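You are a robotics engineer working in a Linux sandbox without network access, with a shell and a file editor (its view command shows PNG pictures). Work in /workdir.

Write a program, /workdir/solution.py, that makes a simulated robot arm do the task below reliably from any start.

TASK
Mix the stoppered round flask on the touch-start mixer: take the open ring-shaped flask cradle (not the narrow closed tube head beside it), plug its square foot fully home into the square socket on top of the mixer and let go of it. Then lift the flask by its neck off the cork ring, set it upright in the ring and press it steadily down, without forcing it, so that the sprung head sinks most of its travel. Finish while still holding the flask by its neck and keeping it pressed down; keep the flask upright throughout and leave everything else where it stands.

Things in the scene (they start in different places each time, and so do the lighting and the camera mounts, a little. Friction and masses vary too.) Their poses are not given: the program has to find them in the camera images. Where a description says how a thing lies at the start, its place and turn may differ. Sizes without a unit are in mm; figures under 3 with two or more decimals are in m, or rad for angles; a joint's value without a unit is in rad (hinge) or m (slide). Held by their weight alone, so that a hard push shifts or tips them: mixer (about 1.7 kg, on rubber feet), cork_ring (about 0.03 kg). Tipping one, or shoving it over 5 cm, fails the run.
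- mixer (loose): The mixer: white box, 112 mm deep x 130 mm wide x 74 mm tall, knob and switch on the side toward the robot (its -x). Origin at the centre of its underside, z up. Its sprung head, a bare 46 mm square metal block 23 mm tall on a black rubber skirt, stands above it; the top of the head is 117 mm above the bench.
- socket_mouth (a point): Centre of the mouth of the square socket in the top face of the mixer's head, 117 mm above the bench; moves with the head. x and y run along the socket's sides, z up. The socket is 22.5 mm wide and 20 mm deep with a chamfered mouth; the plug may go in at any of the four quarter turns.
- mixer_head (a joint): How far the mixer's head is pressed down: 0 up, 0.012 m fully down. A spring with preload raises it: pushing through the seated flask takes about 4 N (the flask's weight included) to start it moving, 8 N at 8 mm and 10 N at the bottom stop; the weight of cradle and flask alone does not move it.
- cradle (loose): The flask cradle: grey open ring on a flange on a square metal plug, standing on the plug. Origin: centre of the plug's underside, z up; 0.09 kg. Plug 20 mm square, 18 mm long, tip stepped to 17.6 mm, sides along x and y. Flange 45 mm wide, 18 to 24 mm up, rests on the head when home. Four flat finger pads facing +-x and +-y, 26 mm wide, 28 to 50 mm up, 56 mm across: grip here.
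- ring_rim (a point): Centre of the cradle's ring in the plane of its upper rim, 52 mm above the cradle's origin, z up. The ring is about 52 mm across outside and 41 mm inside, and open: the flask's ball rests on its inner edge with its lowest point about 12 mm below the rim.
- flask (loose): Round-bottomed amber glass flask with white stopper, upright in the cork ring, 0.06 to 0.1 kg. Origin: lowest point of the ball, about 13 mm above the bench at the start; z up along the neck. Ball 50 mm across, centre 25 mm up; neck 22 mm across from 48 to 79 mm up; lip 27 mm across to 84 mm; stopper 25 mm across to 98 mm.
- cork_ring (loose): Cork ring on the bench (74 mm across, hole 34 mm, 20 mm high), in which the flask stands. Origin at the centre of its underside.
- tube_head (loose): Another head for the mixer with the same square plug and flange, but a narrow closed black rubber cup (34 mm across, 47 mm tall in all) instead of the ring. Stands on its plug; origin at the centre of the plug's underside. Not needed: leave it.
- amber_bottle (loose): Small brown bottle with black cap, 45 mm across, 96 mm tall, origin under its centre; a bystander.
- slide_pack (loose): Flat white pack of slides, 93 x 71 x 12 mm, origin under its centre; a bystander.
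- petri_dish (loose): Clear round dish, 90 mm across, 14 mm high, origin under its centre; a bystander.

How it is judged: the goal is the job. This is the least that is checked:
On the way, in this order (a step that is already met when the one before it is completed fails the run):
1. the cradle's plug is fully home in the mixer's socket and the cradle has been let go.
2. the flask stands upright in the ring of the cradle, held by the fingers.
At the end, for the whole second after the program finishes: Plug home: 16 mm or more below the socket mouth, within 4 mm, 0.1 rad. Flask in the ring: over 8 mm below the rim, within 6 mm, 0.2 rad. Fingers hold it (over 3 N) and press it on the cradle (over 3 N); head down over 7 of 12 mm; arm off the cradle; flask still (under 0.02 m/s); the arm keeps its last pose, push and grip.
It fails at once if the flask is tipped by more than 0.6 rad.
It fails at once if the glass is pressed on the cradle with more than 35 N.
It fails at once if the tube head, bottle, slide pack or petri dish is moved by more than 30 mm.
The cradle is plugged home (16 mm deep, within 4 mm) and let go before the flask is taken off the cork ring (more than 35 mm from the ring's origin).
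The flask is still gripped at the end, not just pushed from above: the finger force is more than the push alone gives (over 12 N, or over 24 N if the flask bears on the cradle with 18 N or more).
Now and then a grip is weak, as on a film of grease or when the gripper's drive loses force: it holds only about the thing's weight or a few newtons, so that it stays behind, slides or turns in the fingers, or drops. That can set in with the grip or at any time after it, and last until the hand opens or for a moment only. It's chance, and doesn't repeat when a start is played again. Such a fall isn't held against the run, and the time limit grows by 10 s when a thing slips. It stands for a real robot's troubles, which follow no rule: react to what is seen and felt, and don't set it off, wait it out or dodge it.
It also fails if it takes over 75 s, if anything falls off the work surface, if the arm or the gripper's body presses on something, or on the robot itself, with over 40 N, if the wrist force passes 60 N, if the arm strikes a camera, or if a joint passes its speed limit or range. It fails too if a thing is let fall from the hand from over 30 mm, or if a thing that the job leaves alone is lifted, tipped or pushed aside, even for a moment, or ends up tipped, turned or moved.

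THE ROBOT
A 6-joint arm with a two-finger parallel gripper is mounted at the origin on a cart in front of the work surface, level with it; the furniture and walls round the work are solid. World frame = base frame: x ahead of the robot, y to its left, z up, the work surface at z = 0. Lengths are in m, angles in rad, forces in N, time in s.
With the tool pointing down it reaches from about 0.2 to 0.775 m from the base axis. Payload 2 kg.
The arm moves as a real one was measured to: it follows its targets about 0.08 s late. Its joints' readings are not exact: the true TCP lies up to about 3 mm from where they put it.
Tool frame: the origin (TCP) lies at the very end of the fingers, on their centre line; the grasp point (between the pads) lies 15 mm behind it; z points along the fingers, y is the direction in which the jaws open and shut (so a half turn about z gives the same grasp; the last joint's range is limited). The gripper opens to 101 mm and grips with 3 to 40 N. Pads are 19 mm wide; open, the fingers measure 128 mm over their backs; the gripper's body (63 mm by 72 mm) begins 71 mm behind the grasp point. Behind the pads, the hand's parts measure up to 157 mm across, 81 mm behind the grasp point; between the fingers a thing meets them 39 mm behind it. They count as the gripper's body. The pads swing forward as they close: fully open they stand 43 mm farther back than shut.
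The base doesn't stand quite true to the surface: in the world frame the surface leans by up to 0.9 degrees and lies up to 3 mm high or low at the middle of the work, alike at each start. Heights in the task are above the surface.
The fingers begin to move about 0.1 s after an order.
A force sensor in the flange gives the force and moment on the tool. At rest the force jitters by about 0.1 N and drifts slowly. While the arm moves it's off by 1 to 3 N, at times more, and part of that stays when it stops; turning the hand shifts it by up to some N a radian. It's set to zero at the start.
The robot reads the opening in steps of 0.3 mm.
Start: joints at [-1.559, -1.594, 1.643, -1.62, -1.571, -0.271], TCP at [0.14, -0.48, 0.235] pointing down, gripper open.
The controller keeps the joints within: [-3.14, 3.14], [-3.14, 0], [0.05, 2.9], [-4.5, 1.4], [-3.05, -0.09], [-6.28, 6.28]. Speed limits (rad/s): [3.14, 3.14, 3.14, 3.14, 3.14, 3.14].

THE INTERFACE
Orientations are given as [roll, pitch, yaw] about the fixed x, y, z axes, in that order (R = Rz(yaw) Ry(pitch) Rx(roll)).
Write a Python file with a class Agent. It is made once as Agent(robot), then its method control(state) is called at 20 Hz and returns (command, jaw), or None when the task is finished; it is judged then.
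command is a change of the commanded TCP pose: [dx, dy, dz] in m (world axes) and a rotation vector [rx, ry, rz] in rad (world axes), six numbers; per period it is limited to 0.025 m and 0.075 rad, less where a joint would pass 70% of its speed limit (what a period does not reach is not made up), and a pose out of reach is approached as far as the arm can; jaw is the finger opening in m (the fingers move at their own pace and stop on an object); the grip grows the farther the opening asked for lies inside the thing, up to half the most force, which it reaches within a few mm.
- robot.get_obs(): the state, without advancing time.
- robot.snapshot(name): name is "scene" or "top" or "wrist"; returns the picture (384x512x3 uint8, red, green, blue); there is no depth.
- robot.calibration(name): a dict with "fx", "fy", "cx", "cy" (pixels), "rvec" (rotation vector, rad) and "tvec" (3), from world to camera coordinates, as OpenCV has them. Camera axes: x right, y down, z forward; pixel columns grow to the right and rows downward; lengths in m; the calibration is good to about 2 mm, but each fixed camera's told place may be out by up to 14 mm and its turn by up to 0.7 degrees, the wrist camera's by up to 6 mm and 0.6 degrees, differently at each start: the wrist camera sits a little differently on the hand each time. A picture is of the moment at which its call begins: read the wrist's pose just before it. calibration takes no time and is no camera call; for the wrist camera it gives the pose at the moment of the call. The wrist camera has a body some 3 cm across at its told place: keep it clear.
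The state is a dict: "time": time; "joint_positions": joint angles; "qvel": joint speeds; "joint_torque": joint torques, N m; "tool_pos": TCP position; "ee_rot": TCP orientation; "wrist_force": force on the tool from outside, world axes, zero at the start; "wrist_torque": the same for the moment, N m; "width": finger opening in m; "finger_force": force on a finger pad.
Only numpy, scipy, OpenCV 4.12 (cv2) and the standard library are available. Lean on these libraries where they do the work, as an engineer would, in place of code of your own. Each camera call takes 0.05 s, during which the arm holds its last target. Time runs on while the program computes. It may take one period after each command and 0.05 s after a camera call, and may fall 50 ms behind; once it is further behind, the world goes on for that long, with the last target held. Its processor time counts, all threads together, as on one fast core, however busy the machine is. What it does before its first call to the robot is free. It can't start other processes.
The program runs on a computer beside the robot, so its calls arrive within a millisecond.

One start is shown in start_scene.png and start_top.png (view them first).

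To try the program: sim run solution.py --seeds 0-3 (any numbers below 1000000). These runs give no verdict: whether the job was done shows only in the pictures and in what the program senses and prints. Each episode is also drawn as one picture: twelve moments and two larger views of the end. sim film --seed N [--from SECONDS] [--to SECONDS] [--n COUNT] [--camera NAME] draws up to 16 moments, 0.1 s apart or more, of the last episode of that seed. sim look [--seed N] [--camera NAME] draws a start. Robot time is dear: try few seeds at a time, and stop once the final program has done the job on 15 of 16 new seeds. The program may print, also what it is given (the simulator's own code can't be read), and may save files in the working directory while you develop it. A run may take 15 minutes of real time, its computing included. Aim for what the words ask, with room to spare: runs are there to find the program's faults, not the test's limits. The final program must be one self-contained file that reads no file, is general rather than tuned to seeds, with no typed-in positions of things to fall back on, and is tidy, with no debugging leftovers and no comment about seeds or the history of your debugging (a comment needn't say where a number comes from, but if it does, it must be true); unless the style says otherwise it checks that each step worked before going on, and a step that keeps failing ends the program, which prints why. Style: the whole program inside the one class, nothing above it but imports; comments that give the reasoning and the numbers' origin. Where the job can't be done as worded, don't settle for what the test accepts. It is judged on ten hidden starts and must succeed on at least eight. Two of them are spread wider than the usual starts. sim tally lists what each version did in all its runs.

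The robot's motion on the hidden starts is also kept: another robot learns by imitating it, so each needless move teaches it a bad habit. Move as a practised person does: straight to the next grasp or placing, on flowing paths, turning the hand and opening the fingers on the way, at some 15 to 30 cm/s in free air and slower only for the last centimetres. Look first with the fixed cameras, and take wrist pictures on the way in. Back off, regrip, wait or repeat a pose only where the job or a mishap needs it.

```bash
cd /workdir; ls -la; sim --help; nproc; python3 -c "import cv2,scipy,numpy;print(cv2.__version__,scipy.__version__,numpy.__version__)"
```

View /workdir/start_scene.png

View /workdir/start_top.png

```text
total 524
drwxr-xr-x  3 agent agent   4096 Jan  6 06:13 .
drwxr-xr-x 23 root  root    4096 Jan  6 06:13 ..
drwxr-xr-x  2 agent agent   4096 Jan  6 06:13 pics
-rw-r--r--  1 agent agent 292187 Jan  1  1970 start_scene.png
-rw-r--r--  1 agent agent 225893 Jan  1  1970 start_top.png
usage: sim [-h] {run,look,film,tally} ...

positional arguments:
  {run,look,film,tally}

options:
  -h, --help            show this help message and exit
4
4.12.0 1.16.1 2.3.5
```

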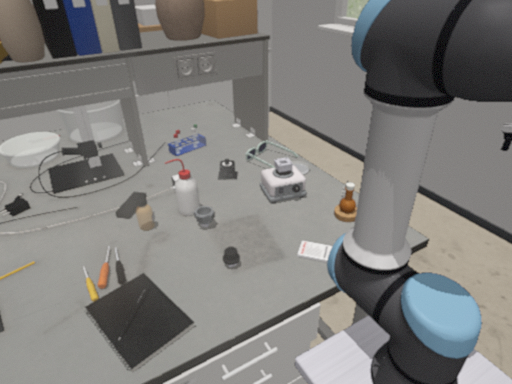

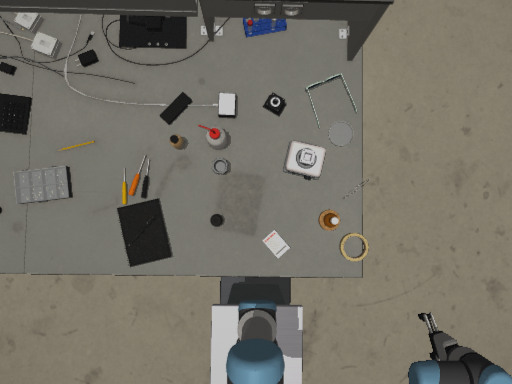

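```bash
cd /workdir; sim run --help; sim look --help; sim film --help; sim tally; ls pics; for s in 1 2 3; do sim look --seed $s; done; ls pics
```

```text
usage: sim run [-h] [--seeds SEEDS] [--film] program

positional arguments:
  program

options:
  -h, --help     show this help message and exit
  --seeds SEEDS
  --film
usage: sim look [-h] [--seed SEED] [--camera CAMERA]

options:
  -h, --help       show this help message and exit
  --seed SEED
  --camera CAMERA
usage: sim film [-h] [--seed SEED] [--from START] [--to STOP] [--n N]
                [--camera CAMERA]

options:
  -h, --help       show this help message and exit
  --seed SEED
  --from START
  --to STOP
  --n N
  --camera CAMERA
no runs yet
picture: /workdir/pics/look_1.png
picture: /workdir/pics/look_2.png
picture: /workdir/pics/look_3.png
look_1.png
look_2.png
look_3.png
```

View /workdir/pics/look_1.png

View /workdir/pics/look_2.png

View /workdir/pics/look_3.png

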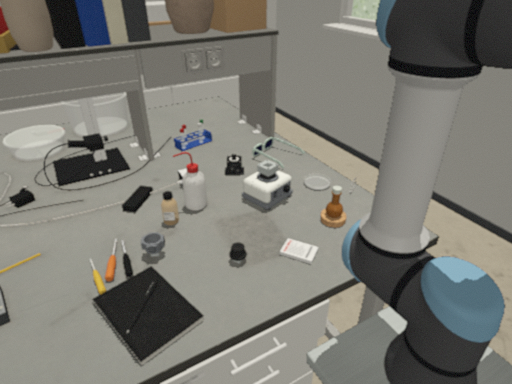

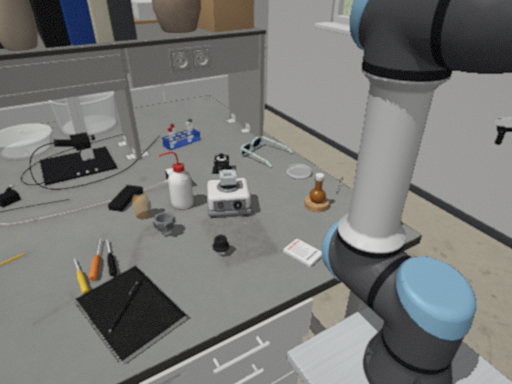

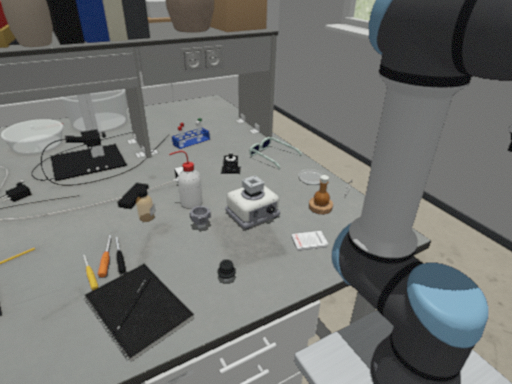

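```bash
cd /workdir; mkdir -p d looks; for s in $(seq 0 23); do sim look --seed $s --camera top >/dev/null; ls pics | head -0; cp $(ls -t pics/*|head -1) looks/top_$s.png;  sim look --seed $s --camera scene >/dev/null; cp $(ls -t pics/*|head -1) looks/scene_$s.png; done; sim look --seed 0 --camera wrist; ls pics | head; 
cat > probe.py <<'E'
import numpy as np, cv2, pickle
class Agent:
    def __init__(s, robot):
        s.r=robot
    def control(s, st):
        print(st)
        D={}
        for n in ('scene','top','wrist'):
            c=s.r.calibration(n); print(n,c)
            D[n]=(c,s.r.snapshot(n))
        pickle.dump((st,D),open('/workdir/d/probe.pkl','wb'))
        return None
E
sim run probe.py --seeds 0
python3 -c "
import cv2,numpy as np
ims=[cv2.resize(cv2.imread(f'looks/top_{s}.png')[70:290,130:390],None,fx=1.5,fy=1.5,interpolation=cv2.INTER_CUBIC) for s in range(24)]
print(cv2.imread('looks/top_0.png').shape)
for k in range(2): cv2.imwrite(f'd/m{k}.png',np.vstack([np.hstack(ims[12*k+i*4:12*k+i*4+4]) for i in range(3)]))"
```

```text
picture: /workdir/pics/look_52.png
look_1.png
look_10.png
look_11.png
look_12.png
look_13.png
look_14.png
look_15.png
look_16.png
look_17.png
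look_18.png
seed 0: ran (1.45 s)
  peaks (forces smoothed over 0.04 s; joint_speed as a share of its limit): {'wrist_N': 0.02, 'joint_speed': 0.0}
  printed:
    {'time': 0.0, 'joint_positions': array([-1.559304, -1.5939  ,  1.6434  , -1.6203  , -1.5708  , -0.271308]), 'qvel': array([ 0.00120965, -0.00052231, -0.00137356, -0.00083129, -0.00095753,
           -0.0001308 ]), 'joint_torque': array([ 9.81514170e-02, -2.21049845e+01, -2.24613731e+01, -2.41738095e+00,
           -1.83387566e-02,  1.71958391e-02]), 'tool_pos': array([ 0.13952569, -0.48013115,  0.23499387]), 'ee_rot': array([ 3.14158813e+00, -2.55445470e-06, -1.28799600e+00]), 'wrist_force': array([0., 0., 0.]), 'wrist_torque': array([-8.06386705e-05, -1.13461186e-03,  6.86338511e-04]), 'finger_force': 0.0, 'width': 0.10082}
    scene {'fx': 364.9434392438299, 'fy': 364.9434392438299, 'cx': 255.94474761571965, 'cy': 191.74839013591856, 'rvec': array([ 1.13872961, -2.10619368,  1.15130608]), 'tvec': array([0.27924564, 0.31140379, 0.66892395])}
    top {'fx': 403.3218843464186, 'fy': 403.3218843464186, 'cx': 260.3496381570172, 'cy': 187.29900181049595, 'rvec': array([ 2.19385054, -2.19959374,  0.08387519]), 'tvec': array([0.02744965, 0.57601422, 1.37506546])}
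    wrist {'fx': 323.53888696697175, 'fy': 323.53888696697175, 'cx': 259.91007312860455, 'cy': 194.15972922101506, 'rvec': array([-0.42460366,  2.98931059,  0.62063109]), 'tvec': array([-0.00209642,  0.37922215,  0.60971346])}
1 run
(384, 512, 3)
```

View /workdir/d/m0.png

View /workdir/d/m1.png

View /workdir/pics/look_52.png

```bash
cd /workdir; ls pics | grep -v look; python3 -c "
import pickle,numpy as np,cv2
from scipy.spatial.transform import Rotation as R
st,D=pickle.load(open('d/probe.pkl','rb'))
for n,(c,im) in D.items():
    Rc=cv2.Rodrigues(c['rvec'])[0]; p=-Rc.T@c['tvec']; print(n,p,Rc.T.round(3))
Rt=R.from_euler('xyz',st['ee_rot']).as_matrix()
print(Rt.round(3)); print(Rt.T@(p-st['tool_pos']), (Rt.T@Rc.T).round(3))
"
```

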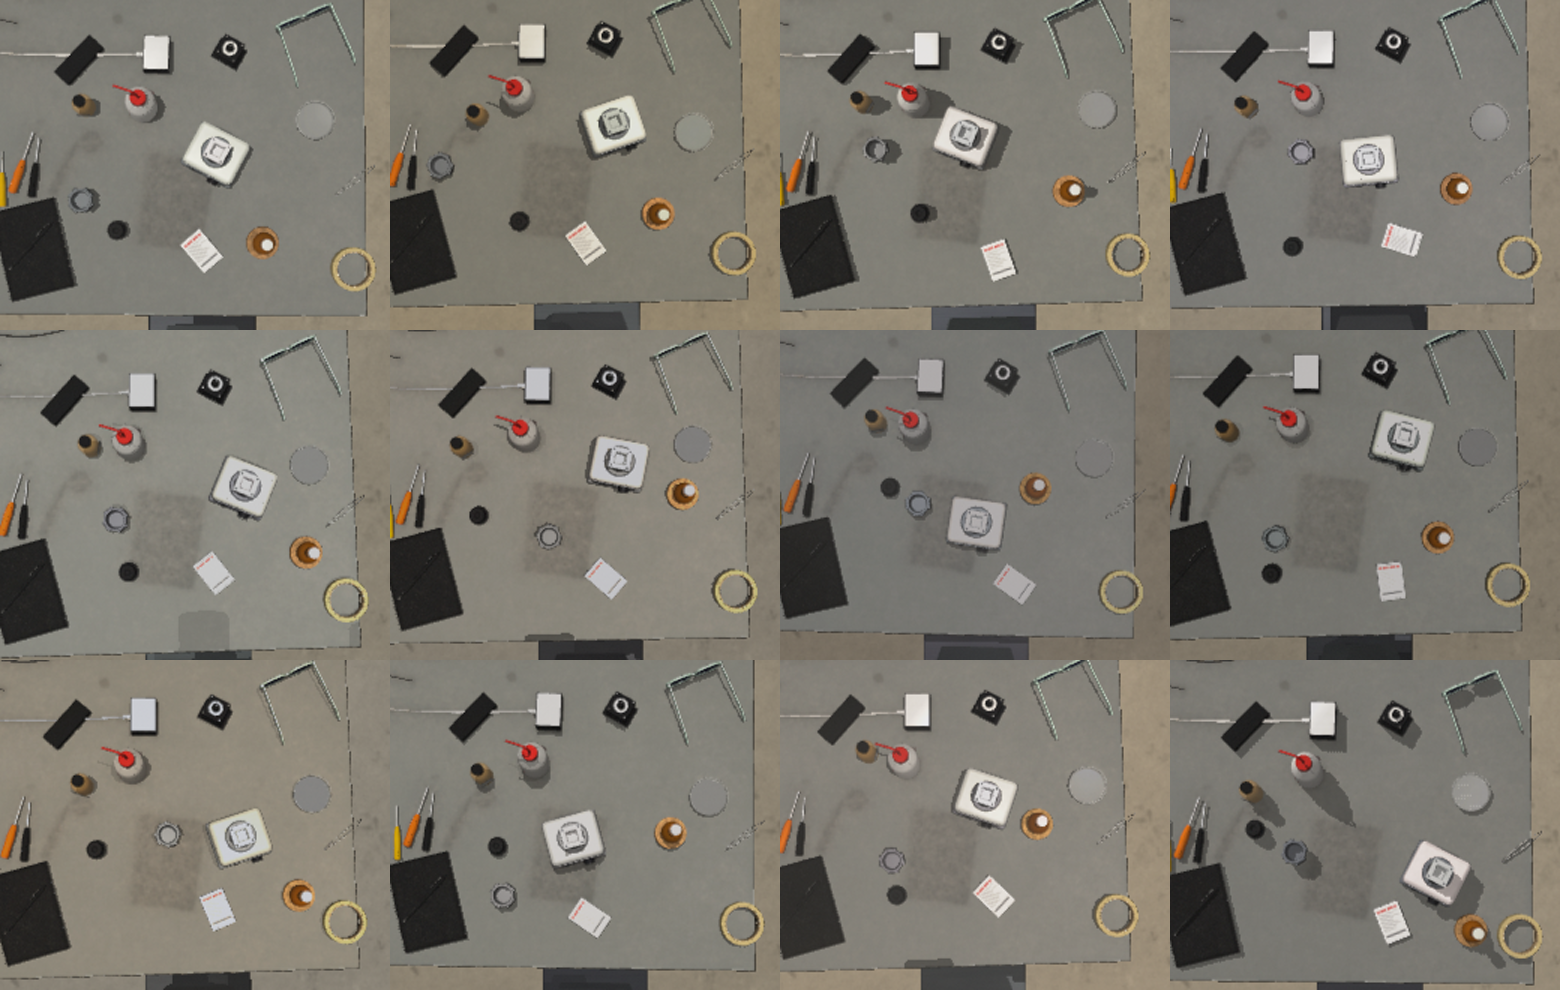

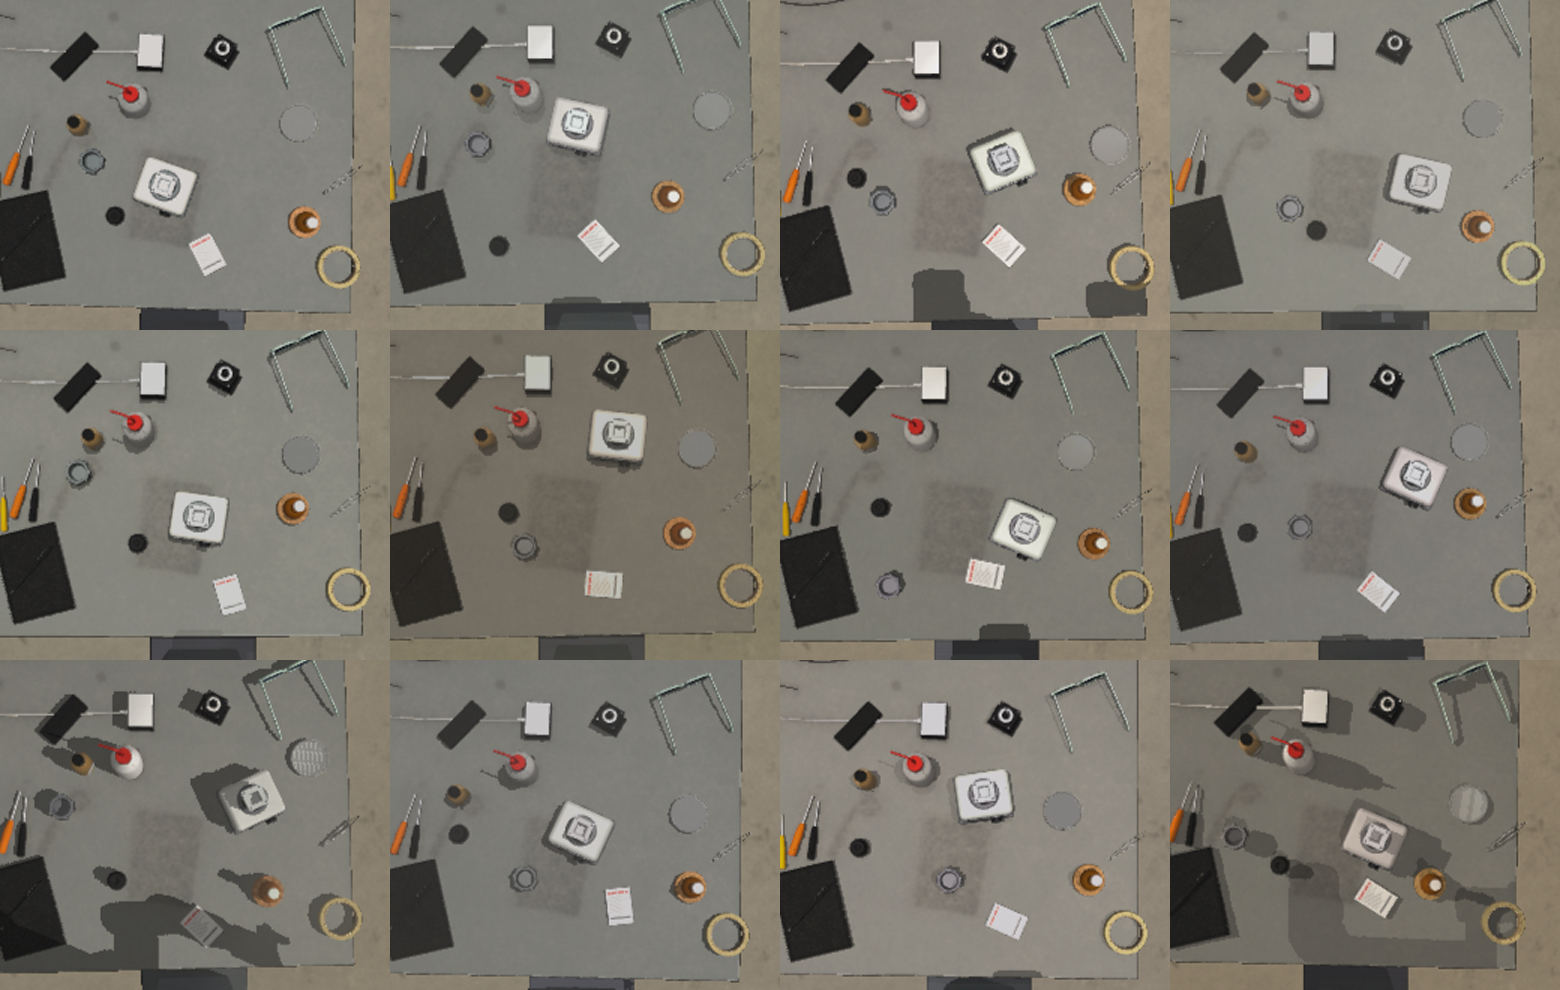

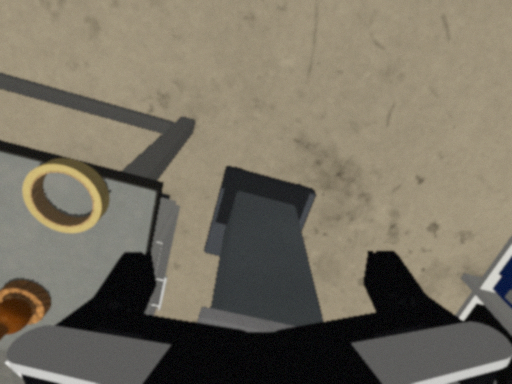

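```text
scene [-0.19443288  0.44138092  0.62433039] [[-0.538 -0.438  0.72 ]
 [-0.842  0.3   -0.448]
 [-0.019 -0.847 -0.531]]
top [0.48969328 0.04588885 1.4076383 ] [[-0.003 -0.998  0.062]
 [-1.     0.002 -0.014]
 [ 0.014 -0.062 -0.998]]
wrist [ 0.1634489  -0.56764085  0.40820664] [[-0.96  -0.255 -0.113]
 [-0.279  0.881  0.382]
 [ 0.002  0.398 -0.917]]
[[ 0.279 -0.96  -0.   ]
 [-0.96  -0.279 -0.   ]
 [ 0.     0.    -1.   ]]
[ 0.09070973  0.00144707 -0.17321253] [[-0.    -0.917 -0.398]
 [ 1.    -0.001  0.002]
 [-0.002 -0.398  0.917]]
```

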